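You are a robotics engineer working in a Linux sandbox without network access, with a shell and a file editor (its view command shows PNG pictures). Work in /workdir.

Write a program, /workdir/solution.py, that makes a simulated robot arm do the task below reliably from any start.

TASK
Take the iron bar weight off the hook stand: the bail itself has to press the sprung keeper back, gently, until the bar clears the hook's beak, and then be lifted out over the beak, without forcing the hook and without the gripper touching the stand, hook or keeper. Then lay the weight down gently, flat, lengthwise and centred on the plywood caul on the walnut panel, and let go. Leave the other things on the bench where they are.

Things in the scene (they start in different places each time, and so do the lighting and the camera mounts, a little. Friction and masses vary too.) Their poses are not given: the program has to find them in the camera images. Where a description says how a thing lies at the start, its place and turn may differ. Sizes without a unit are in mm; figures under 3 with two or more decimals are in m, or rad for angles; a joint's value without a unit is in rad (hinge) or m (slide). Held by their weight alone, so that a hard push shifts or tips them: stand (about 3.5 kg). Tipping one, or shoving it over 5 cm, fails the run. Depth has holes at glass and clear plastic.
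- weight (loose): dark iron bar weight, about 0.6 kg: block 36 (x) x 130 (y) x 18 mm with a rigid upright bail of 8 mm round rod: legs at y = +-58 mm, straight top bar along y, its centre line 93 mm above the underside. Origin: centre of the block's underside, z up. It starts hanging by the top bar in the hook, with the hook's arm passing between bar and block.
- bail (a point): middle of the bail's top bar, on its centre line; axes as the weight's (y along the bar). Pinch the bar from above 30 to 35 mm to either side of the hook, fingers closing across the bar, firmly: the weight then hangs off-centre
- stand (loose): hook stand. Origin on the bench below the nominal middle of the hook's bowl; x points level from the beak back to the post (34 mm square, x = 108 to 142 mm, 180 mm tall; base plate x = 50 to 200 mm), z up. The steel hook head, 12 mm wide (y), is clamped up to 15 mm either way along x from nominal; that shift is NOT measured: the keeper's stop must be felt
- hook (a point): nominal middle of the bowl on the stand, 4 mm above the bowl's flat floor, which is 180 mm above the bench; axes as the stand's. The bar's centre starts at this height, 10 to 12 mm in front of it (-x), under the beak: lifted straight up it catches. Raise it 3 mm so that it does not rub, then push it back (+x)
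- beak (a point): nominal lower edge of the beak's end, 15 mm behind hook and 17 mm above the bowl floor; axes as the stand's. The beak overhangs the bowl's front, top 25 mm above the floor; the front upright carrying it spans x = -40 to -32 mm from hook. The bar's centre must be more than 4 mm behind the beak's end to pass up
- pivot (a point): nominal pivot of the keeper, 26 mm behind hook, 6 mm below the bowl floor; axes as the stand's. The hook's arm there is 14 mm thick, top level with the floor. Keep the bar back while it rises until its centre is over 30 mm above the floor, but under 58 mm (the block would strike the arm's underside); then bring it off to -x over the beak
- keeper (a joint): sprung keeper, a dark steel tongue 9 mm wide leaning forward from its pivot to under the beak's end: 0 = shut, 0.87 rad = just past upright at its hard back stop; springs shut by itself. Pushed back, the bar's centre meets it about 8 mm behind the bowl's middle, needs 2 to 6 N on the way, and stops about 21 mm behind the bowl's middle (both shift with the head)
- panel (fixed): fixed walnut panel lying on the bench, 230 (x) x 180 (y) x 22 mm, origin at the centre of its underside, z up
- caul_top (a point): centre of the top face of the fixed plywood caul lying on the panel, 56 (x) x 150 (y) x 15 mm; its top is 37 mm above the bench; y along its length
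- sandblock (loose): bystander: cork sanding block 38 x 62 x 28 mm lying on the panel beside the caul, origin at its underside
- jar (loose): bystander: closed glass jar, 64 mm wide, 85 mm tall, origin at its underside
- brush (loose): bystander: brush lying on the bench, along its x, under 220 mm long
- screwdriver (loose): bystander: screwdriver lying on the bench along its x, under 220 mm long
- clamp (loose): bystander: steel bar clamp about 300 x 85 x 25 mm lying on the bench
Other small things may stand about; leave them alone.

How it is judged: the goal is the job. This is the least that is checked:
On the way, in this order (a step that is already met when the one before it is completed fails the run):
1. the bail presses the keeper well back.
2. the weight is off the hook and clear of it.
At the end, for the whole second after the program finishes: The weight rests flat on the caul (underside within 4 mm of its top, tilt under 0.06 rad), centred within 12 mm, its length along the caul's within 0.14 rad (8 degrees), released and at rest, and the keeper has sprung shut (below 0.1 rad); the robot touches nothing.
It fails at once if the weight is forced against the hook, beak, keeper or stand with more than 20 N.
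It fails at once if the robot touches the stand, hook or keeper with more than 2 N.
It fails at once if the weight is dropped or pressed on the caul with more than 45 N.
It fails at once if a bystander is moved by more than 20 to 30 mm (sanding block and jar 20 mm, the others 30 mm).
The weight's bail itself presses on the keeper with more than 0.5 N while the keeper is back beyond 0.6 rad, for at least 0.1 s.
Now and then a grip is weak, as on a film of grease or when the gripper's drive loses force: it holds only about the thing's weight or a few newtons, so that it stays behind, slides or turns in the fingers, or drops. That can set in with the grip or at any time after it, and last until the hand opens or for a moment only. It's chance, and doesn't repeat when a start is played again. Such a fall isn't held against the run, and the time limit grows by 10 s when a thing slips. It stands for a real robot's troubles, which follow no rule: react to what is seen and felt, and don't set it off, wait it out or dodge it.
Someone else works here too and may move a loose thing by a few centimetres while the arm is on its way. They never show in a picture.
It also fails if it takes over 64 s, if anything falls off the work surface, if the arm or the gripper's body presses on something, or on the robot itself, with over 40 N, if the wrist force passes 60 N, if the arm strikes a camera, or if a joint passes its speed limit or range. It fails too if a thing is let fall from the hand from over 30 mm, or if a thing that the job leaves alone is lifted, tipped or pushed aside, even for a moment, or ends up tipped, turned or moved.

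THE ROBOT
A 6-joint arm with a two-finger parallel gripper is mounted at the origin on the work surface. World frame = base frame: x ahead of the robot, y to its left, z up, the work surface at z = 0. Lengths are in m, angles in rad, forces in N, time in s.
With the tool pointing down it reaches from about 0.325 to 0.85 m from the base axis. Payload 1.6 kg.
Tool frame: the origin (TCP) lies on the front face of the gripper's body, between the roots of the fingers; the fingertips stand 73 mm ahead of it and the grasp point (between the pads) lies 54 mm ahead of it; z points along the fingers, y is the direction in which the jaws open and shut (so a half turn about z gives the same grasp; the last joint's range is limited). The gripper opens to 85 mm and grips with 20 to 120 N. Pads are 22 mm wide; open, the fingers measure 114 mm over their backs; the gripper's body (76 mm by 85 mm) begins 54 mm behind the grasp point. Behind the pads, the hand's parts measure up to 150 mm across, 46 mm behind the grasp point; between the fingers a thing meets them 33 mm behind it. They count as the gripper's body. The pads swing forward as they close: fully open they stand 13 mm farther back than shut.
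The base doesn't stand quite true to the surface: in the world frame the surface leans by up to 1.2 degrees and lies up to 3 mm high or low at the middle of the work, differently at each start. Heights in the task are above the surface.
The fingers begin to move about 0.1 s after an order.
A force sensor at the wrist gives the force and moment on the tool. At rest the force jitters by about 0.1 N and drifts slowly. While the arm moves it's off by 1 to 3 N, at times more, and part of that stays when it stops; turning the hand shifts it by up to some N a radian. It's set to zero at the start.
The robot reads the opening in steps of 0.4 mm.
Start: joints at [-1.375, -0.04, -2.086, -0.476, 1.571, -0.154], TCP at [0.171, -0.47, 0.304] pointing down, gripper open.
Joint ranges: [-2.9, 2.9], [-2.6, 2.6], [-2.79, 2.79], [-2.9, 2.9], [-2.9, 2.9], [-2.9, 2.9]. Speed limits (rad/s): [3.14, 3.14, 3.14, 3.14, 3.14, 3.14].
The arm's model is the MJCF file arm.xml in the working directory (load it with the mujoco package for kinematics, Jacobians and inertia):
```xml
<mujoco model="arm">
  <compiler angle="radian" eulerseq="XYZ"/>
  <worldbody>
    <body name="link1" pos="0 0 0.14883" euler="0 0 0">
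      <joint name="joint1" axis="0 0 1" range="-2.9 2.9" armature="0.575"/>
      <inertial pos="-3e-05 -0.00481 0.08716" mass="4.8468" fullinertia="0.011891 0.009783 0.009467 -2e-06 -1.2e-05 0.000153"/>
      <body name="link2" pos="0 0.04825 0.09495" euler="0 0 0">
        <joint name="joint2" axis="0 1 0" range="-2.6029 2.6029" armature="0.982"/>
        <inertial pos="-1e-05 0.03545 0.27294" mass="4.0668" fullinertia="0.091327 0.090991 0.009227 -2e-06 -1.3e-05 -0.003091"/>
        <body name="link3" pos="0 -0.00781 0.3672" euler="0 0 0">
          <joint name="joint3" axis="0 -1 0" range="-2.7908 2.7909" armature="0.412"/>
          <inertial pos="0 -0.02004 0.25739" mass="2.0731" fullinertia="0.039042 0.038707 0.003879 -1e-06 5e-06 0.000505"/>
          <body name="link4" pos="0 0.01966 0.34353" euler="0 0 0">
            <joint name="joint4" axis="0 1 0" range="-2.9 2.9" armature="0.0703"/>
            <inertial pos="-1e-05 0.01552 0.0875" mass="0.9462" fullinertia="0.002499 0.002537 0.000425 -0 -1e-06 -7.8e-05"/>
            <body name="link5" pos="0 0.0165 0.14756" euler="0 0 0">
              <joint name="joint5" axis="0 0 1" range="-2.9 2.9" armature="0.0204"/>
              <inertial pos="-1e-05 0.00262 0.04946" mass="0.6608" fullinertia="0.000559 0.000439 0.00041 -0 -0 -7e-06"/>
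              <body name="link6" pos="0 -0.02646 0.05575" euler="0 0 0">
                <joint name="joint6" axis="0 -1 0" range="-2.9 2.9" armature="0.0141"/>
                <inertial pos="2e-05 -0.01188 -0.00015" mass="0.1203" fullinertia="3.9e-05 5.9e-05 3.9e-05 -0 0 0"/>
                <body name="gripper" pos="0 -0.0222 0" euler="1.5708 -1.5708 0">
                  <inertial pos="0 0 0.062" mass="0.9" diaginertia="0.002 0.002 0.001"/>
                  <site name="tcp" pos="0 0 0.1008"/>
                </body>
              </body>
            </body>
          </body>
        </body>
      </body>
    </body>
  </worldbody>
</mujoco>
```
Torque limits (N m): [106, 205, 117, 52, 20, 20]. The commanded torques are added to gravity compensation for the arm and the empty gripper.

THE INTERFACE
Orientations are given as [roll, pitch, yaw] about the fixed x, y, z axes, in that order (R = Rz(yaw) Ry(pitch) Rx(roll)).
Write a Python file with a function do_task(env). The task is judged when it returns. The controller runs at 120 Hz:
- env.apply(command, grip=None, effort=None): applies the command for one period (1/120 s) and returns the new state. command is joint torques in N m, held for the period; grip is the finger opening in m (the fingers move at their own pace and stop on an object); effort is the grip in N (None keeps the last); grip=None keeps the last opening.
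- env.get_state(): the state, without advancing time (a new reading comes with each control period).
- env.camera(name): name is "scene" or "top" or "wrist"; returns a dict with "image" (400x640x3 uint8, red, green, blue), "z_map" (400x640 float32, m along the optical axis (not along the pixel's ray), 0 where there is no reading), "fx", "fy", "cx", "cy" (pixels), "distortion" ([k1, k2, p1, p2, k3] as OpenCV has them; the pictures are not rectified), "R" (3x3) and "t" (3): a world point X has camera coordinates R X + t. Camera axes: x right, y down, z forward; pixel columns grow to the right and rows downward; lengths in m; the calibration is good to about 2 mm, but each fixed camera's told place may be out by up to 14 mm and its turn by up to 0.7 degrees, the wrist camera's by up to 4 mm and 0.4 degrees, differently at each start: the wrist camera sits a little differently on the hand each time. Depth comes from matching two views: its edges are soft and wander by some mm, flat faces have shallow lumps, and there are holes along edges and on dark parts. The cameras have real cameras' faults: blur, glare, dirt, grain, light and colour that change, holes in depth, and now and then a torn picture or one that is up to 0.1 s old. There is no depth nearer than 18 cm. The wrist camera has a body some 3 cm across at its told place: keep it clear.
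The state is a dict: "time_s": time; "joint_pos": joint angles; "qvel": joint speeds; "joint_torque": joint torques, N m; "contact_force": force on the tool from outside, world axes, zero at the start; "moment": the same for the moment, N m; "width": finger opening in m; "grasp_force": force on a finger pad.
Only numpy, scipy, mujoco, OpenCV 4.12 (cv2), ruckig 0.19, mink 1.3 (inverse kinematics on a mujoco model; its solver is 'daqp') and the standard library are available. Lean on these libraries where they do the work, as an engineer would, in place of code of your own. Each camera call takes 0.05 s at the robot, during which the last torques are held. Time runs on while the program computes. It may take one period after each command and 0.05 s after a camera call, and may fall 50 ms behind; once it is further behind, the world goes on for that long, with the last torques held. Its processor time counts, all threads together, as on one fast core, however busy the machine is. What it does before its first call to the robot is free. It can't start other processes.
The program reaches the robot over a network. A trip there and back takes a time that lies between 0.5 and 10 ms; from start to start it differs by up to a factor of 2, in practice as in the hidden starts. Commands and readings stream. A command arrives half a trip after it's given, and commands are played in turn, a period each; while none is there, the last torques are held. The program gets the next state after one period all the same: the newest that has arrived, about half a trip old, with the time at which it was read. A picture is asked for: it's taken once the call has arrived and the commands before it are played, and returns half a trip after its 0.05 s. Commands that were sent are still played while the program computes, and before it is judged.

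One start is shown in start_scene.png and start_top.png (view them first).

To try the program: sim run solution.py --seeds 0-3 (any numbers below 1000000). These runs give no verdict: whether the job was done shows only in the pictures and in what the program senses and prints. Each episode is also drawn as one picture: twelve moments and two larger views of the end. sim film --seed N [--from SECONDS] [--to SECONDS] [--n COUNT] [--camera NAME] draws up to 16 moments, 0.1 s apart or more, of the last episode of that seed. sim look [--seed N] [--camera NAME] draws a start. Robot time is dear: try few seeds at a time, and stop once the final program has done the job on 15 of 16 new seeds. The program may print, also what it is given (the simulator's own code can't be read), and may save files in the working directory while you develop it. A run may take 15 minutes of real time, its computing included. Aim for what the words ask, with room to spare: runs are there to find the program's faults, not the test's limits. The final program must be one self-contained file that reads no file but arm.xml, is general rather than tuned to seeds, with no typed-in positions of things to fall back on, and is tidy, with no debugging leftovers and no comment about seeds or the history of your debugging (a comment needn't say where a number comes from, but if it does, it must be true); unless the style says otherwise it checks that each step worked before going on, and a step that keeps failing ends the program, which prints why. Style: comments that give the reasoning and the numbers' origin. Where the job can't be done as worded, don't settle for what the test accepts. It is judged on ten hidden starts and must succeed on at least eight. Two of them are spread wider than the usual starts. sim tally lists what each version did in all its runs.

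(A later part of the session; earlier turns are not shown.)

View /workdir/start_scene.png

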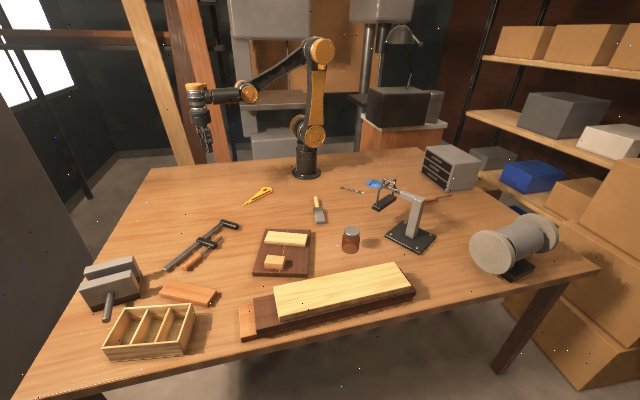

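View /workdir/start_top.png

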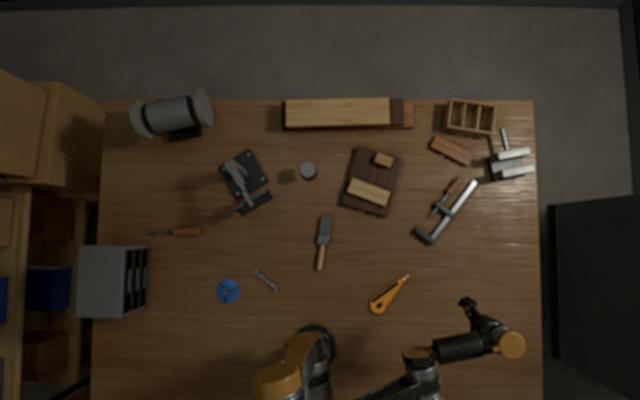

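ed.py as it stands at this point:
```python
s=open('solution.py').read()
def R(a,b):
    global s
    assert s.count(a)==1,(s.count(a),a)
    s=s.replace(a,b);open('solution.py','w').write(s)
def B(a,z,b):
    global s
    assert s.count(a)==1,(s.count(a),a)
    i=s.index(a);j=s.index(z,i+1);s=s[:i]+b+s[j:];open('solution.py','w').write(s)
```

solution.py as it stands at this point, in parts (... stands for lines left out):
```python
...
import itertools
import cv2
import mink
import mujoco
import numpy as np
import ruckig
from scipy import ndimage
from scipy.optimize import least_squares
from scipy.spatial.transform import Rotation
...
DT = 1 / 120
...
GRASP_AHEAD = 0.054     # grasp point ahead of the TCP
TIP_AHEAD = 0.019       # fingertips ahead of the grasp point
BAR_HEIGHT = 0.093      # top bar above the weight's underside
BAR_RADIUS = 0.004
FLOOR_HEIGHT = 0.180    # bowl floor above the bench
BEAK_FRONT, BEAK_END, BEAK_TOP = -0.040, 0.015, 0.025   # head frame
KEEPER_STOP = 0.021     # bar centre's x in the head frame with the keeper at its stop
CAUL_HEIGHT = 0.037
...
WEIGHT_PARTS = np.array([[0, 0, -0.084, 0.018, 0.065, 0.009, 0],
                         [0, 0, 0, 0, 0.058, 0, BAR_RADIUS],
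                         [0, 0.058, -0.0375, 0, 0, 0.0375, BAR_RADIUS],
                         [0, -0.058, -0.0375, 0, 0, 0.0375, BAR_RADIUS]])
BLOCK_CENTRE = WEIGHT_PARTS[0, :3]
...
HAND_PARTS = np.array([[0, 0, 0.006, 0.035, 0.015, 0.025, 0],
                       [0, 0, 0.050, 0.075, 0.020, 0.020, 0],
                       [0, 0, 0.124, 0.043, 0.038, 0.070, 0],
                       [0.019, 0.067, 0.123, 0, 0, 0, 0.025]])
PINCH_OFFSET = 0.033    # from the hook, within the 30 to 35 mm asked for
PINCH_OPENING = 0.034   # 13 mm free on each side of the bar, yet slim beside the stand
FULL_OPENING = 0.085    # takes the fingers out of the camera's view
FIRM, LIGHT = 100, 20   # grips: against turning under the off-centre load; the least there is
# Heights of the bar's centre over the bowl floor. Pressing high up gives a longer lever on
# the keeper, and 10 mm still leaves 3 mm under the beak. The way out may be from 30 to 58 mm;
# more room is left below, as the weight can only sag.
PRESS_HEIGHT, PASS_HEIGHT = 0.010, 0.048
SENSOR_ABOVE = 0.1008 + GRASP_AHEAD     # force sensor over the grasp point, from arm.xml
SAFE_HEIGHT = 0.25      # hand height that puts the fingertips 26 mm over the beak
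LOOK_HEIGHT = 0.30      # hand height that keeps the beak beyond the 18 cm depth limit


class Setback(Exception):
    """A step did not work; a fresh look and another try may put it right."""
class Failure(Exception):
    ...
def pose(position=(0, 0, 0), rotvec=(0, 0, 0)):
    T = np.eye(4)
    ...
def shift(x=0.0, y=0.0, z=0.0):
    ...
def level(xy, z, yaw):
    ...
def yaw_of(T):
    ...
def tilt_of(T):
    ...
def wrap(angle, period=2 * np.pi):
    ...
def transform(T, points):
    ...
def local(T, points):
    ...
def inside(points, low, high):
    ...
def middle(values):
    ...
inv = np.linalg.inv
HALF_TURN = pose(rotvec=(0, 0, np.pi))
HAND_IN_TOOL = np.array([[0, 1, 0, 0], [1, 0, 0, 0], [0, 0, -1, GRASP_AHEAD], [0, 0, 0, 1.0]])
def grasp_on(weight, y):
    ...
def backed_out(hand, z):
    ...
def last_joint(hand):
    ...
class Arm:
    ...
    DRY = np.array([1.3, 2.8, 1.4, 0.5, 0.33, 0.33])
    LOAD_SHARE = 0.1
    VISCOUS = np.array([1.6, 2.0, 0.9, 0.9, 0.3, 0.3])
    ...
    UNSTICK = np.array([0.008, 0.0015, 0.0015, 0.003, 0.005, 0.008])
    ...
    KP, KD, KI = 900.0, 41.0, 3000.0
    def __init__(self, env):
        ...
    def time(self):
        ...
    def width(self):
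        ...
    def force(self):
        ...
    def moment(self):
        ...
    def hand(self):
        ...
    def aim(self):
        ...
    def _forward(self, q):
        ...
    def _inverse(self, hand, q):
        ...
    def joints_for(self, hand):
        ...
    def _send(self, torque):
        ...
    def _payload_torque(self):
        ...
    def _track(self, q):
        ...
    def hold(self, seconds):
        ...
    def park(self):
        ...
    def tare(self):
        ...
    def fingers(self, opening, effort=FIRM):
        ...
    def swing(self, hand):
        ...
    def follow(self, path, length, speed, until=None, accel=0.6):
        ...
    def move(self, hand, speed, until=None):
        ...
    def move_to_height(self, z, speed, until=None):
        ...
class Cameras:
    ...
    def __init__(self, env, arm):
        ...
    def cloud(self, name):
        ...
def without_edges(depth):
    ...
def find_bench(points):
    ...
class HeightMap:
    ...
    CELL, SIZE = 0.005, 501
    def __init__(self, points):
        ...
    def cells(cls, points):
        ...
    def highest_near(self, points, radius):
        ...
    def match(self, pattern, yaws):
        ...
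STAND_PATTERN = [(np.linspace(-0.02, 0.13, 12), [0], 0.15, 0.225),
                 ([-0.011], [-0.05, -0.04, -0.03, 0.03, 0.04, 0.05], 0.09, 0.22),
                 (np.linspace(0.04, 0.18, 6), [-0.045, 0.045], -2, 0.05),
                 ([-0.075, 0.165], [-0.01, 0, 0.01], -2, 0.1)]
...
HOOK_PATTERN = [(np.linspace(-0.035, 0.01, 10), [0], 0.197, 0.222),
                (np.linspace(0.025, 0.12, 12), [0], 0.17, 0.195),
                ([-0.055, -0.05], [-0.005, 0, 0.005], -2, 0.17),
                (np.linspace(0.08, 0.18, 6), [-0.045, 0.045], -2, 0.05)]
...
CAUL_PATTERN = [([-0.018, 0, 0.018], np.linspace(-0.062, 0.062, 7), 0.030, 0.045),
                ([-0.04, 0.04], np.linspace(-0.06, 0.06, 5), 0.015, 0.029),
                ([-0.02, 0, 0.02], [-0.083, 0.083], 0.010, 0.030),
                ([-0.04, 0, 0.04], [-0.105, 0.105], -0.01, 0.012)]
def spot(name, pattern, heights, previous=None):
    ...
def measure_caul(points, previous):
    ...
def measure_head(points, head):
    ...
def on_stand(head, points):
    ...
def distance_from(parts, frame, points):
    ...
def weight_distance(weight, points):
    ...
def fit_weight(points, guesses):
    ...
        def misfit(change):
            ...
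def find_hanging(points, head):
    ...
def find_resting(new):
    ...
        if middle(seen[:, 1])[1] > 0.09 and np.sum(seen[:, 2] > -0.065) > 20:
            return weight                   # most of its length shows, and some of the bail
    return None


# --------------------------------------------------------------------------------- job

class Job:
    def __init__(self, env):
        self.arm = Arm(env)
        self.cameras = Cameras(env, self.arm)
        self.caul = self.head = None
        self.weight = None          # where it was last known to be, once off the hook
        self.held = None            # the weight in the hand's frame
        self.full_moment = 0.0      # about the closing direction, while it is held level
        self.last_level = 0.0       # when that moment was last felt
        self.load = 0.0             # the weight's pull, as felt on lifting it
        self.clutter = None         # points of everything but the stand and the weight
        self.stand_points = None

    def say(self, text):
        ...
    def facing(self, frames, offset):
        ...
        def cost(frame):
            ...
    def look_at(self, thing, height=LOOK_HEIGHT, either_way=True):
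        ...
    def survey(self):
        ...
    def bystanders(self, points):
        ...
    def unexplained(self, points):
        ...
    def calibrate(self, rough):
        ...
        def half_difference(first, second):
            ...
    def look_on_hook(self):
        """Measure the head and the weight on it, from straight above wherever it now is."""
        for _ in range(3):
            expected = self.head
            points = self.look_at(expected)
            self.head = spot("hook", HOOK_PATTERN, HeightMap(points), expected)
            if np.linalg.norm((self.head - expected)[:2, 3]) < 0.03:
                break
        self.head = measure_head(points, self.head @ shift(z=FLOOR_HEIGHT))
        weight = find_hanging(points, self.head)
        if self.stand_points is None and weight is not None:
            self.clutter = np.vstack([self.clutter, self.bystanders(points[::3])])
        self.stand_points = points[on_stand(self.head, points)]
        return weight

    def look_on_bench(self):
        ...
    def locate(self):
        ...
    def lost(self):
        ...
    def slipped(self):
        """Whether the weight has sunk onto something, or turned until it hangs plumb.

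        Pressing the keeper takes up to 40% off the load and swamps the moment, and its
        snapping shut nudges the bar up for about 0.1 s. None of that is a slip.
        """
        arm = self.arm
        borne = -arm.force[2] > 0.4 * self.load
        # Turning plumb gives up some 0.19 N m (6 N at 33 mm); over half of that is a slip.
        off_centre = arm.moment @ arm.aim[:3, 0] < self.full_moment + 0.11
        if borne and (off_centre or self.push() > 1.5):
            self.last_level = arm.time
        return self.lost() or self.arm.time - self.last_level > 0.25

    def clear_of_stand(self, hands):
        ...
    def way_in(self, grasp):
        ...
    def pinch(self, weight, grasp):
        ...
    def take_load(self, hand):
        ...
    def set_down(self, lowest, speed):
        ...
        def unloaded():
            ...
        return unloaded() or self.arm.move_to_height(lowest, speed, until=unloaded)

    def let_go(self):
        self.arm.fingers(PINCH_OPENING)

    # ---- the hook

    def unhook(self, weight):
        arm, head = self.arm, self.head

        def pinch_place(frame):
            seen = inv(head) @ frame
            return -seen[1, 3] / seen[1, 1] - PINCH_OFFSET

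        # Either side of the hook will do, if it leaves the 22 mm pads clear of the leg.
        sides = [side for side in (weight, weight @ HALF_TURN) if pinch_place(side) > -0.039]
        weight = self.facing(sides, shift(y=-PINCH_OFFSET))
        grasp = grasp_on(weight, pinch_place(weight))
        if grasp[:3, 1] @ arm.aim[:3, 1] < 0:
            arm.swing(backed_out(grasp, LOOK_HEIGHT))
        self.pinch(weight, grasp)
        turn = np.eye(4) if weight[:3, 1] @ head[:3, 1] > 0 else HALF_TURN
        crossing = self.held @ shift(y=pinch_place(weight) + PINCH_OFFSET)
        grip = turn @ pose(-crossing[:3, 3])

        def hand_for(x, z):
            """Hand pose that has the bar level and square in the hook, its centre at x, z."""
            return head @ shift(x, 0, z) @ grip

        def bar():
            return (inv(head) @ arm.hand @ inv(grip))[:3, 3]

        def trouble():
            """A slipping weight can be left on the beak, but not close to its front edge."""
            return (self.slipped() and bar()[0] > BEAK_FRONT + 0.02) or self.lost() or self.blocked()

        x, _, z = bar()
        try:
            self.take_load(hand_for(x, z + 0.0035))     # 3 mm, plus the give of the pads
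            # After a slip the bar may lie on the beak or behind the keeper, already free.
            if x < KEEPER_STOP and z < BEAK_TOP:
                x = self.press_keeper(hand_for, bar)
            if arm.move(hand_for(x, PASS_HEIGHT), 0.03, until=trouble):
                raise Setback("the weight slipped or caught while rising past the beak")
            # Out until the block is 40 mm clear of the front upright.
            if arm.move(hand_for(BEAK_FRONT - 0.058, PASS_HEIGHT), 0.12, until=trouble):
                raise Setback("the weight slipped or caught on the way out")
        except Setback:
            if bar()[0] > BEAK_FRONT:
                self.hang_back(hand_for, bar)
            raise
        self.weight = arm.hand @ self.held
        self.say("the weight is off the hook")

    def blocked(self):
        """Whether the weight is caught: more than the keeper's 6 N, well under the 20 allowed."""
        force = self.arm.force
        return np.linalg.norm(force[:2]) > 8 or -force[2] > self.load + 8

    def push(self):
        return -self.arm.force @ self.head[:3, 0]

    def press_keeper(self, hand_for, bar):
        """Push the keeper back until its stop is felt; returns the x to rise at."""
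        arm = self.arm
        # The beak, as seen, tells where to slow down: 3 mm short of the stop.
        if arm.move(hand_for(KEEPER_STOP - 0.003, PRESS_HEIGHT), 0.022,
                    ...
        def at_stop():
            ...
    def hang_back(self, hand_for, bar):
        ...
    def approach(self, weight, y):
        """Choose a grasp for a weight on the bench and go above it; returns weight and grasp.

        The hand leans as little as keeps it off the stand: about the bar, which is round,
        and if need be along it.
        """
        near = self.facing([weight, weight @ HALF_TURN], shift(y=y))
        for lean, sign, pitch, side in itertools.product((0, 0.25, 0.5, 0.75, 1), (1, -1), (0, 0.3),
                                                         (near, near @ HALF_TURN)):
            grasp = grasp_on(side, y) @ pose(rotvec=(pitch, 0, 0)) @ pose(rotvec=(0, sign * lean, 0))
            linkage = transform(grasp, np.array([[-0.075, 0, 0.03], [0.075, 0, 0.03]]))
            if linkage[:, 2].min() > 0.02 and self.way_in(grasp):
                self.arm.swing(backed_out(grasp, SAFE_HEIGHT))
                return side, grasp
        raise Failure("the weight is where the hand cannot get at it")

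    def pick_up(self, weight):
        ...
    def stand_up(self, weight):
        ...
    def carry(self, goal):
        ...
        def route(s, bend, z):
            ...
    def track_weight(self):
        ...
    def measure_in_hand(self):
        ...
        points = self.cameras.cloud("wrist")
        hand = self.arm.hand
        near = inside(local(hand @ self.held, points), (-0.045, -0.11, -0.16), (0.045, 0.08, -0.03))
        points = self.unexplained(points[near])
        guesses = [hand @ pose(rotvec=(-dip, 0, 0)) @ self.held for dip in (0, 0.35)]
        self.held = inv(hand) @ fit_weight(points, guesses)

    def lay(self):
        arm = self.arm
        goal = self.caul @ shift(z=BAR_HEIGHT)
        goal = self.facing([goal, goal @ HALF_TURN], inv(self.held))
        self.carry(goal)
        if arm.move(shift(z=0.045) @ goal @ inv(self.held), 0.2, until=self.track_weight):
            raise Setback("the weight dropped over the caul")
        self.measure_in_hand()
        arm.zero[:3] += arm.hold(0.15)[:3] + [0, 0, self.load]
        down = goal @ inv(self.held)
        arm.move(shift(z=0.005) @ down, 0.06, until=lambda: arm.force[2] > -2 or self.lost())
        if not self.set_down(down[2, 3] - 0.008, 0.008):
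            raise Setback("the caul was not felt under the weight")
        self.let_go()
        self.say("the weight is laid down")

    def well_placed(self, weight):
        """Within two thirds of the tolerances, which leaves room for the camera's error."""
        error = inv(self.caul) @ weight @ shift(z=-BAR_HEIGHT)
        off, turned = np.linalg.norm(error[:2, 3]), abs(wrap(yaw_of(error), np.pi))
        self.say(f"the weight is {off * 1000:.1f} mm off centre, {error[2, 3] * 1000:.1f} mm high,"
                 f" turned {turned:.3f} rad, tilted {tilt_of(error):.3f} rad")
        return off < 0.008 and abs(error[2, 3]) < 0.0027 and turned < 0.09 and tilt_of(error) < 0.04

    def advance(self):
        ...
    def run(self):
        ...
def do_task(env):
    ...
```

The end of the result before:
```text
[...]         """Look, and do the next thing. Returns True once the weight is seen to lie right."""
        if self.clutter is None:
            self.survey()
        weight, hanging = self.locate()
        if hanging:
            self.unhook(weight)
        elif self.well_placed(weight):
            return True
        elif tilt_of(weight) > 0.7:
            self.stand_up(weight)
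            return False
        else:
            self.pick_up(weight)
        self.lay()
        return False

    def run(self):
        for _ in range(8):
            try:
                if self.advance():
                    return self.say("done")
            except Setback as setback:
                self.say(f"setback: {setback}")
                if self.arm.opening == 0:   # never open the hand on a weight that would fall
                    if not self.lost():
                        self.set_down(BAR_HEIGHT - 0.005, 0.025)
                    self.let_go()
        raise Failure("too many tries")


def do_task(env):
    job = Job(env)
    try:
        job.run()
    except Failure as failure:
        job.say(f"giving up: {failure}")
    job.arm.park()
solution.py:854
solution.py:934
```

```bash
cd /workdir; python - <<'E'
from ed import *
R('"""Whether the weight has sunk onto something, or turned until it hangs plumb.','"""Whether the grip has gone slack, or the weight has sunk onto something or turned.')
R("        if borne and (off_centre or self.push() > 1.5):","        squeezed = arm.state[\"grasp_force\"] > 0.6 * FIRM\n        if squeezed and borne and (off_centre or self.push() > 1.5):")
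R("# when that moment was last felt","# when it last felt firmly held and level")
R("if x < KEEPER_STOP and z < BEAK_TOP:","if x < KEEPER_STOP - 0.003 and z < BEAK_TOP:")
R("self.clutter = np.vstack([self.clutter, self.bystanders(points[::3])])","self.clutter = self.bystanders(np.vstack([self.clutter, points[::3]]))")
R("            return (self.slipped() and bar()[0] > BEAK_FRONT + 0.02) or self.lost() or self.blocked()","            over_hook = bar()[0] > BEAK_FRONT + 0.02\n            return (self.slipped() and over_hook) or self.lost() or self.blocked()")
R('''        for lean, sign, pitch, side in itertools.product((0, 0.25, 0.5, 0.75, 1), (1, -1), (0, 0.3),
                                                         (near, near @ HALF_TURN)):
''','''        leans = sorted(np.linspace(-1, 1, 9), key=abs)
        for lean, pitch, side in itertools.product(leans, (0, 0.3), (near, near @ HALF_TURN)):
''')
R("sign * lean","lean")
R("        return off < 0.008 and abs(error[2, 3]) < 0.0027 and turned < 0.09 and tilt_of(error) < 0.04","        shares = off / 0.012, abs(error[2, 3]) / 0.004, turned / 0.14, tilt_of(error) / 0.06\n        return max(shares) < 2 / 3")
R("class Job:\n",'class Job:\n    """The steps of the job, and what is known about the scene."""\n\n')
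R("    def unhook(self, weight):\n",'    def unhook(self, weight):\n        """Pinch beside the hook, press the keeper back, rise past the beak and come out."""\n')
R("    def push(self):\n",'    def push(self):\n        """The force with which the bar presses back towards the post."""\n')
R("    def lay(self):\n",'    def lay(self):\n        """Carry the weight to the caul, square it up as seen in the hand, and set it down."""\n')
R("        arm.zero[:3] += ","        # Turning the hand has shifted the sensor's zero; the known load restores it.\n        arm.zero[:3] += ")
R("        if not self.set_down(down","        # The last 5 mm at 8 mm/s: the arm stops within a few N of feeling the caul.\n        if not self.set_down(down")
R("# force sensor over the grasp point, from arm.xml","# moments are read about the flange (arm.xml)")
E
wc -l solution.py; sim run solution.py --seeds 100-115 | grep -v -e printed: -e "laid down" -e "off the hook" | sed "s,(forces smoothed.*limit),,"
```

```text
1099 solution.py
seed 100: ran (22.3 s, 0.32 s of it while the program computed)
  peaks : {'wrist_N': 8.49, 'joint_speed': 0.75}
     11.4 s  keeper's stop felt 21.3 mm behind the bowl's middle, at 5.4 N
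     20.8 s  the weight is 1.6 mm off centre, -0.2 mm high, turned 0.017 rad, tilted 0.002 rad
     20.8 s  done
seed 101: ran (23.36 s, 0.17 s of it while the program computed)
  peaks : {'wrist_N': 8.68, 'joint_speed': 0.74}
     12.1 s  keeper's stop felt 21.5 mm behind the bowl's middle, at 5.7 N
     21.9 s  the weight is 1.4 mm off centre, -0.2 mm high, turned 0.007 rad, tilted 0.001 rad
     21.9 s  done
seed 102: ran (30.14 s, 0.21 s of it while the program computed)
  peaks : {'wrist_N': 7.47, 'joint_speed': 0.74}
     12.5 s  setback: the keeper's stop was not felt where the beak says it is
     19.3 s  keeper's stop felt 21.1 mm behind the bowl's middle, at 5.3 N
     28.7 s  the weight is 1.3 mm off centre, -0.2 mm high, turned 0.002 rad, tilted 0.002 rad
     28.7 s  done
seed 103: ran (26.34 s, 0.33 s of it while the program computed)
  peaks : {'wrist_N': 7.8, 'joint_speed': 0.74}
     14.6 s  keeper's stop felt 21.4 mm behind the bowl's middle, at 5.1 N
     24.9 s  the weight is 1.1 mm off centre, 0.1 mm high, turned 0.001 rad, tilted 0.006 rad
     24.9 s  done
seed 104: ran (23.21 s, 0.4 s of it while the program computed)
  peaks : {'wrist_N': 8.01, 'joint_speed': 0.74}
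     12.4 s  keeper's stop felt 21.8 mm behind the bowl's middle, at 5.2 N
     21.8 s  the weight is 0.7 mm off centre, -0.2 mm high, turned 0.004 rad, tilted 0.005 rad
     21.8 s  done
seed 105: ran (22.31 s, 0.36 s of it while the program computed)
  peaks : {'wrist_N': 8.66, 'joint_speed': 0.74}
     11.6 s  keeper's stop felt 21.1 mm behind the bowl's middle, at 5.6 N
     20.9 s  the weight is 0.4 mm off centre, -0.1 mm high, turned 0.004 rad, tilted 0.001 rad
     20.9 s  done
seed 106: ran (28.34 s, 0.43 s of it while the program computed)
  peaks : {'wrist_N': 9.04, 'joint_speed': 0.74}
     10.8 s  setback: the grip does not hold (2.2 N, -0.00 N m for -0.07 N m)
     17.6 s  keeper's stop felt 21.4 mm behind the bowl's middle, at 5.6 N
     26.9 s  the weight is 0.9 mm off centre, 0.1 mm high, turned 0.005 rad, tilted 0.002 rad
     26.9 s  done
seed 107: ran (23.44 s, 0.37 s of it while the program computed)
  peaks : {'wrist_N': 8.18, 'joint_speed': 0.74}
     12.5 s  keeper's stop felt 21.2 mm behind the bowl's middle, at 5.4 N
     22.0 s  the weight is 1.1 mm off centre, -0.2 mm high, turned 0.007 rad, tilted 0.003 rad
     22.0 s  done
seed 108: ran (23.43 s, 0.38 s of it while the program computed)
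  peaks : {'wrist_N': 7.47, 'joint_speed': 0.74}
     12.1 s  keeper's stop felt 21.1 mm behind the bowl's middle, at 5.4 N
     22.0 s  the weight is 0.9 mm off centre, -0.5 mm high, turned 0.001 rad, tilted 0.002 rad
     22.0 s  done
seed 109: ran (24.57 s, 0.4 s of it while the program computed)
  peaks : {'wrist_N': 7.99, 'joint_speed': 0.74}
     13.4 s  keeper's stop felt 21.8 mm behind the bowl's middle, at 5.6 N
     23.1 s  the weight is 0.5 mm off centre, -0.2 mm high, turned 0.006 rad, tilted 0.005 rad
     23.1 s  done
seed 110: ran (23.72 s, 0.55 s of it while the program computed)
  peaks : {'wrist_N': 9.41, 'joint_speed': 0.74}
     12.5 s  keeper's stop felt 21.5 mm behind the bowl's middle, at 5.3 N
     22.3 s  the weight is 1.8 mm off centre, -0.2 mm high, turned 0.003 rad, tilted 0.003 rad
     22.3 s  done
seed 111: ran (28.06 s, 0.46 s of it while the program computed)
  peaks : {'wrist_N': 8.1, 'joint_speed': 0.74}
     10.2 s  setback: the grip does not hold (0.7 N, 0.04 N m for -0.02 N m)
     17.2 s  keeper's stop felt 21.1 mm behind the bowl's middle, at 5.6 N
     26.6 s  the weight is 0.6 mm off centre, 0.1 mm high, turned 0.007 rad, tilted 0.001 rad
     26.6 s  done
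seed 112: ran (23.41 s, 0.23 s of it while the program computed)
  peaks : {'wrist_N': 9.54, 'joint_speed': 0.74}
     12.2 s  keeper's stop felt 21.5 mm behind the bowl's middle, at 5.4 N
     21.9 s  the weight is 1.8 mm off centre, -0.1 mm high, turned 0.004 rad, tilted 0.003 rad
     21.9 s  done
seed 113: ran (22.65 s, 0.16 s of it while the program computed)
  peaks : {'wrist_N': 7.52, 'joint_speed': 0.74}
     11.8 s  keeper's stop felt 21.3 mm behind the bowl's middle, at 5.5 N
     21.2 s  the weight is 1.0 mm off centre, 0.0 mm high, turned 0.003 rad, tilted 0.002 rad
     21.2 s  done
seed 114: ran (22.71 s, 0.39 s of it while the program computed)
  peaks : {'wrist_N': 7.56, 'joint_speed': 0.74}
     11.9 s  keeper's stop felt 21.9 mm behind the bowl's middle, at 5.2 N
     21.2 s  the weight is 1.0 mm off centre, 0.1 mm high, turned 0.004 rad, tilted 0.001 rad
     21.2 s  done
seed 115: ran (23.64 s, 0.06 s of it while the program computed)
  peaks : {'wrist_N': 7.56, 'joint_speed': 0.74}
     12.3 s  keeper's stop felt 21.4 mm behind the bowl's middle, at 5.1 N
     22.2 s  the weight is 1.1 mm off centre, -0.1 mm high, turned 0.001 rad, tilted 0.003 rad
     22.2 s  done
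seed 100 drawn, picture: /workdir/pics/film_75_100.png
seed 101 drawn, picture: /workdir/pics/film_75_101.png
seed 102 drawn, picture: /workdir/pics/film_75_102.png
seed 103 drawn, picture: /workdir/pics/film_75_103.png
seed 104 drawn, picture: /workdir/pics/film_75_104.png
seed 105 drawn, picture: /workdir/pics/film_75_105.png
seed 106 drawn, picture: /workdir/pics/film_75_106.png
seed 107 drawn, picture: /workdir/pics/film_75_107.png
seed 108 drawn, picture: /workdir/pics/film_75_108.png
seed 109 drawn, picture: /workdir/pics/film_75_109.png
seed 110 drawn, picture: /workdir/pics/film_75_110.png
seed 111 drawn, picture: /workdir/pics/film_75_111.png
seed 112 drawn, picture: /workdir/pics/film_75_112.png
seed 113 drawn, picture: /workdir/pics/film_75_113.png
seed 114 drawn, picture: /workdir/pics/film_75_114.png
seed 115 drawn, picture: /workdir/pics/film_75_115.png
16 run
```

```bash
cd /workdir; python -c "
import cv2,numpy as np
I=[cv2.resize(cv2.imread(f'pics/film_75_{s}.png')[675:],(660,248),interpolation=cv2.INTER_AREA) for s in range(100,116)]+[np.zeros((248,660,3),'u1')]*2
cv2.imwrite('m.png',np.vstack([np.hstack(I[i:i+3]) for i in range(0,18,3)]))"; sim film --seed 102 --from 9.6 --to 12.6 --n 16 --camera wrist | tee f.txt; cp $(grep -o '/workdir/pics/[^ ]*png' f.txt|tail -1) p.png; sim tally | tail -4; grep -n -i -e seed -e pickle -e "open(" solution.py
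```

View /workdir/m.png

View /workdir/p.png

```text
picture: /workdir/pics/part_0_102.png
version 15, dev.py: 2 runs, on seeds 4,7; peak wrist force 11 N, highest fall 2 mm, largest shift of a thing to be left alone 0 mm
version 16, dev.py: 2 runs, on seeds 21-22; peak wrist force 10 N, highest fall 68 mm, largest shift of a thing to be left alone 0 mm
version 17, dev.py: 2 runs, on seeds 23-24; peak wrist force 9 N, highest fall 52 mm, largest shift of a thing to be left alone 0 mm
version 18, solution.py as it stands: 16 runs, on seeds 100-115; peak wrist force 10 N, highest fall 0 mm, largest shift of a thing to be left alone 0 mm
```

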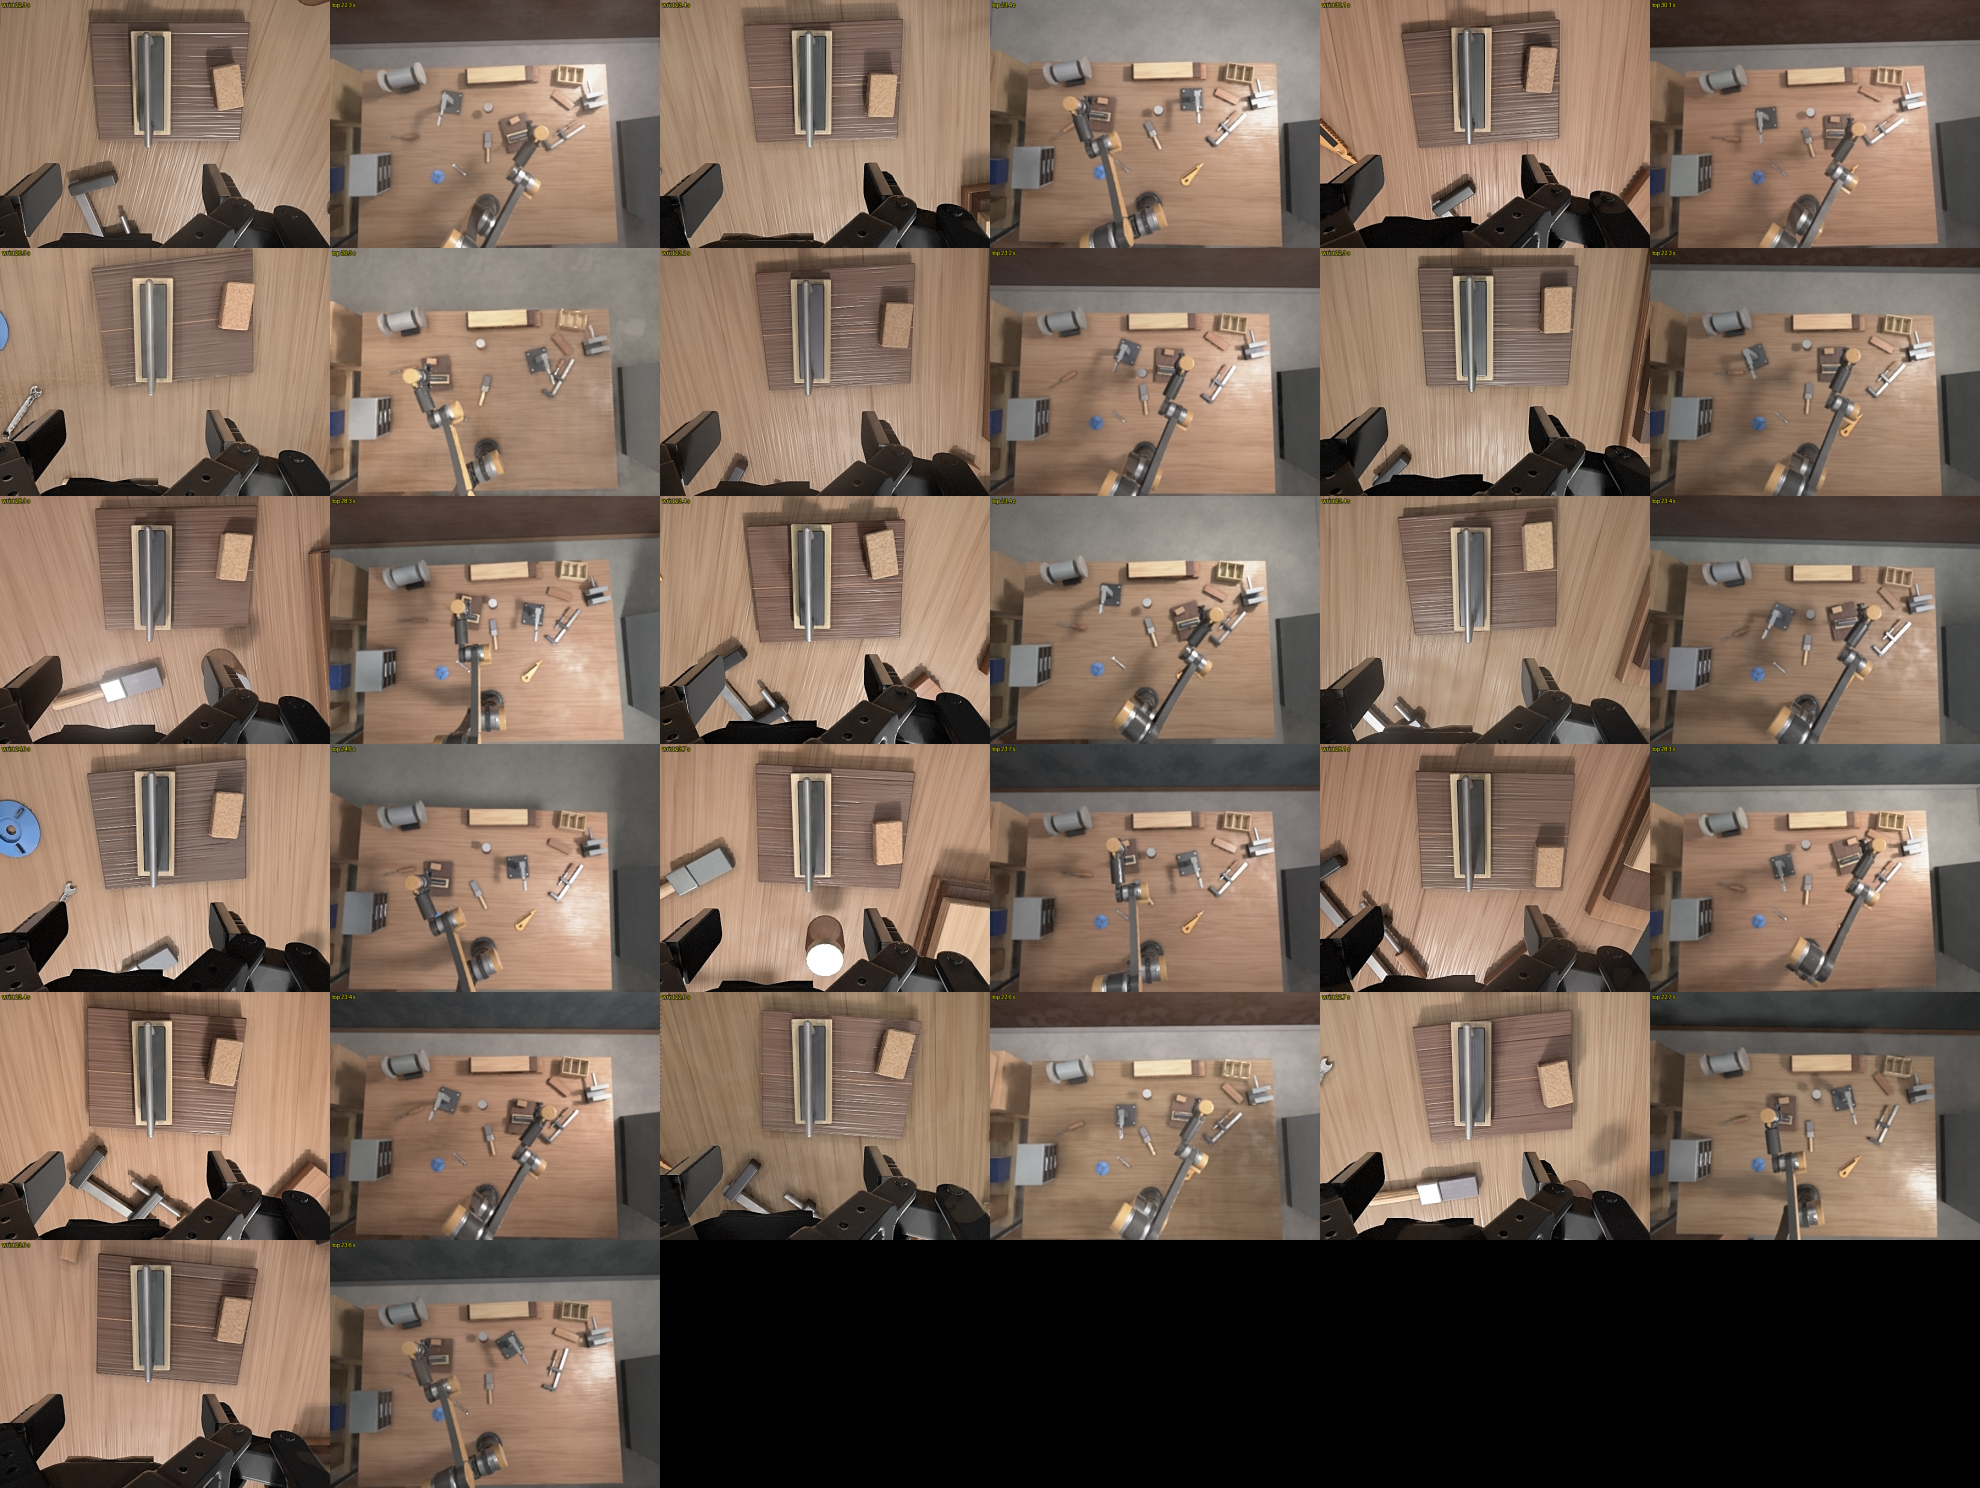

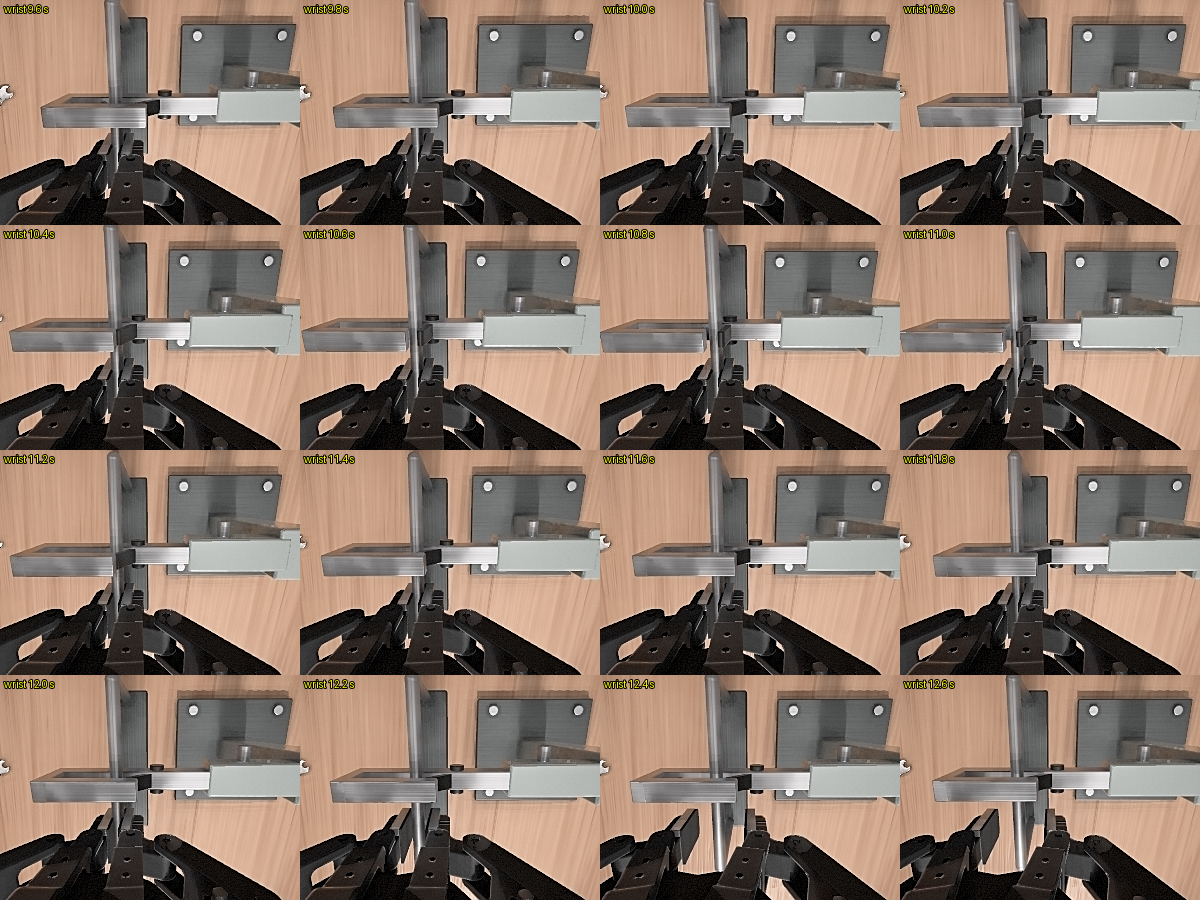

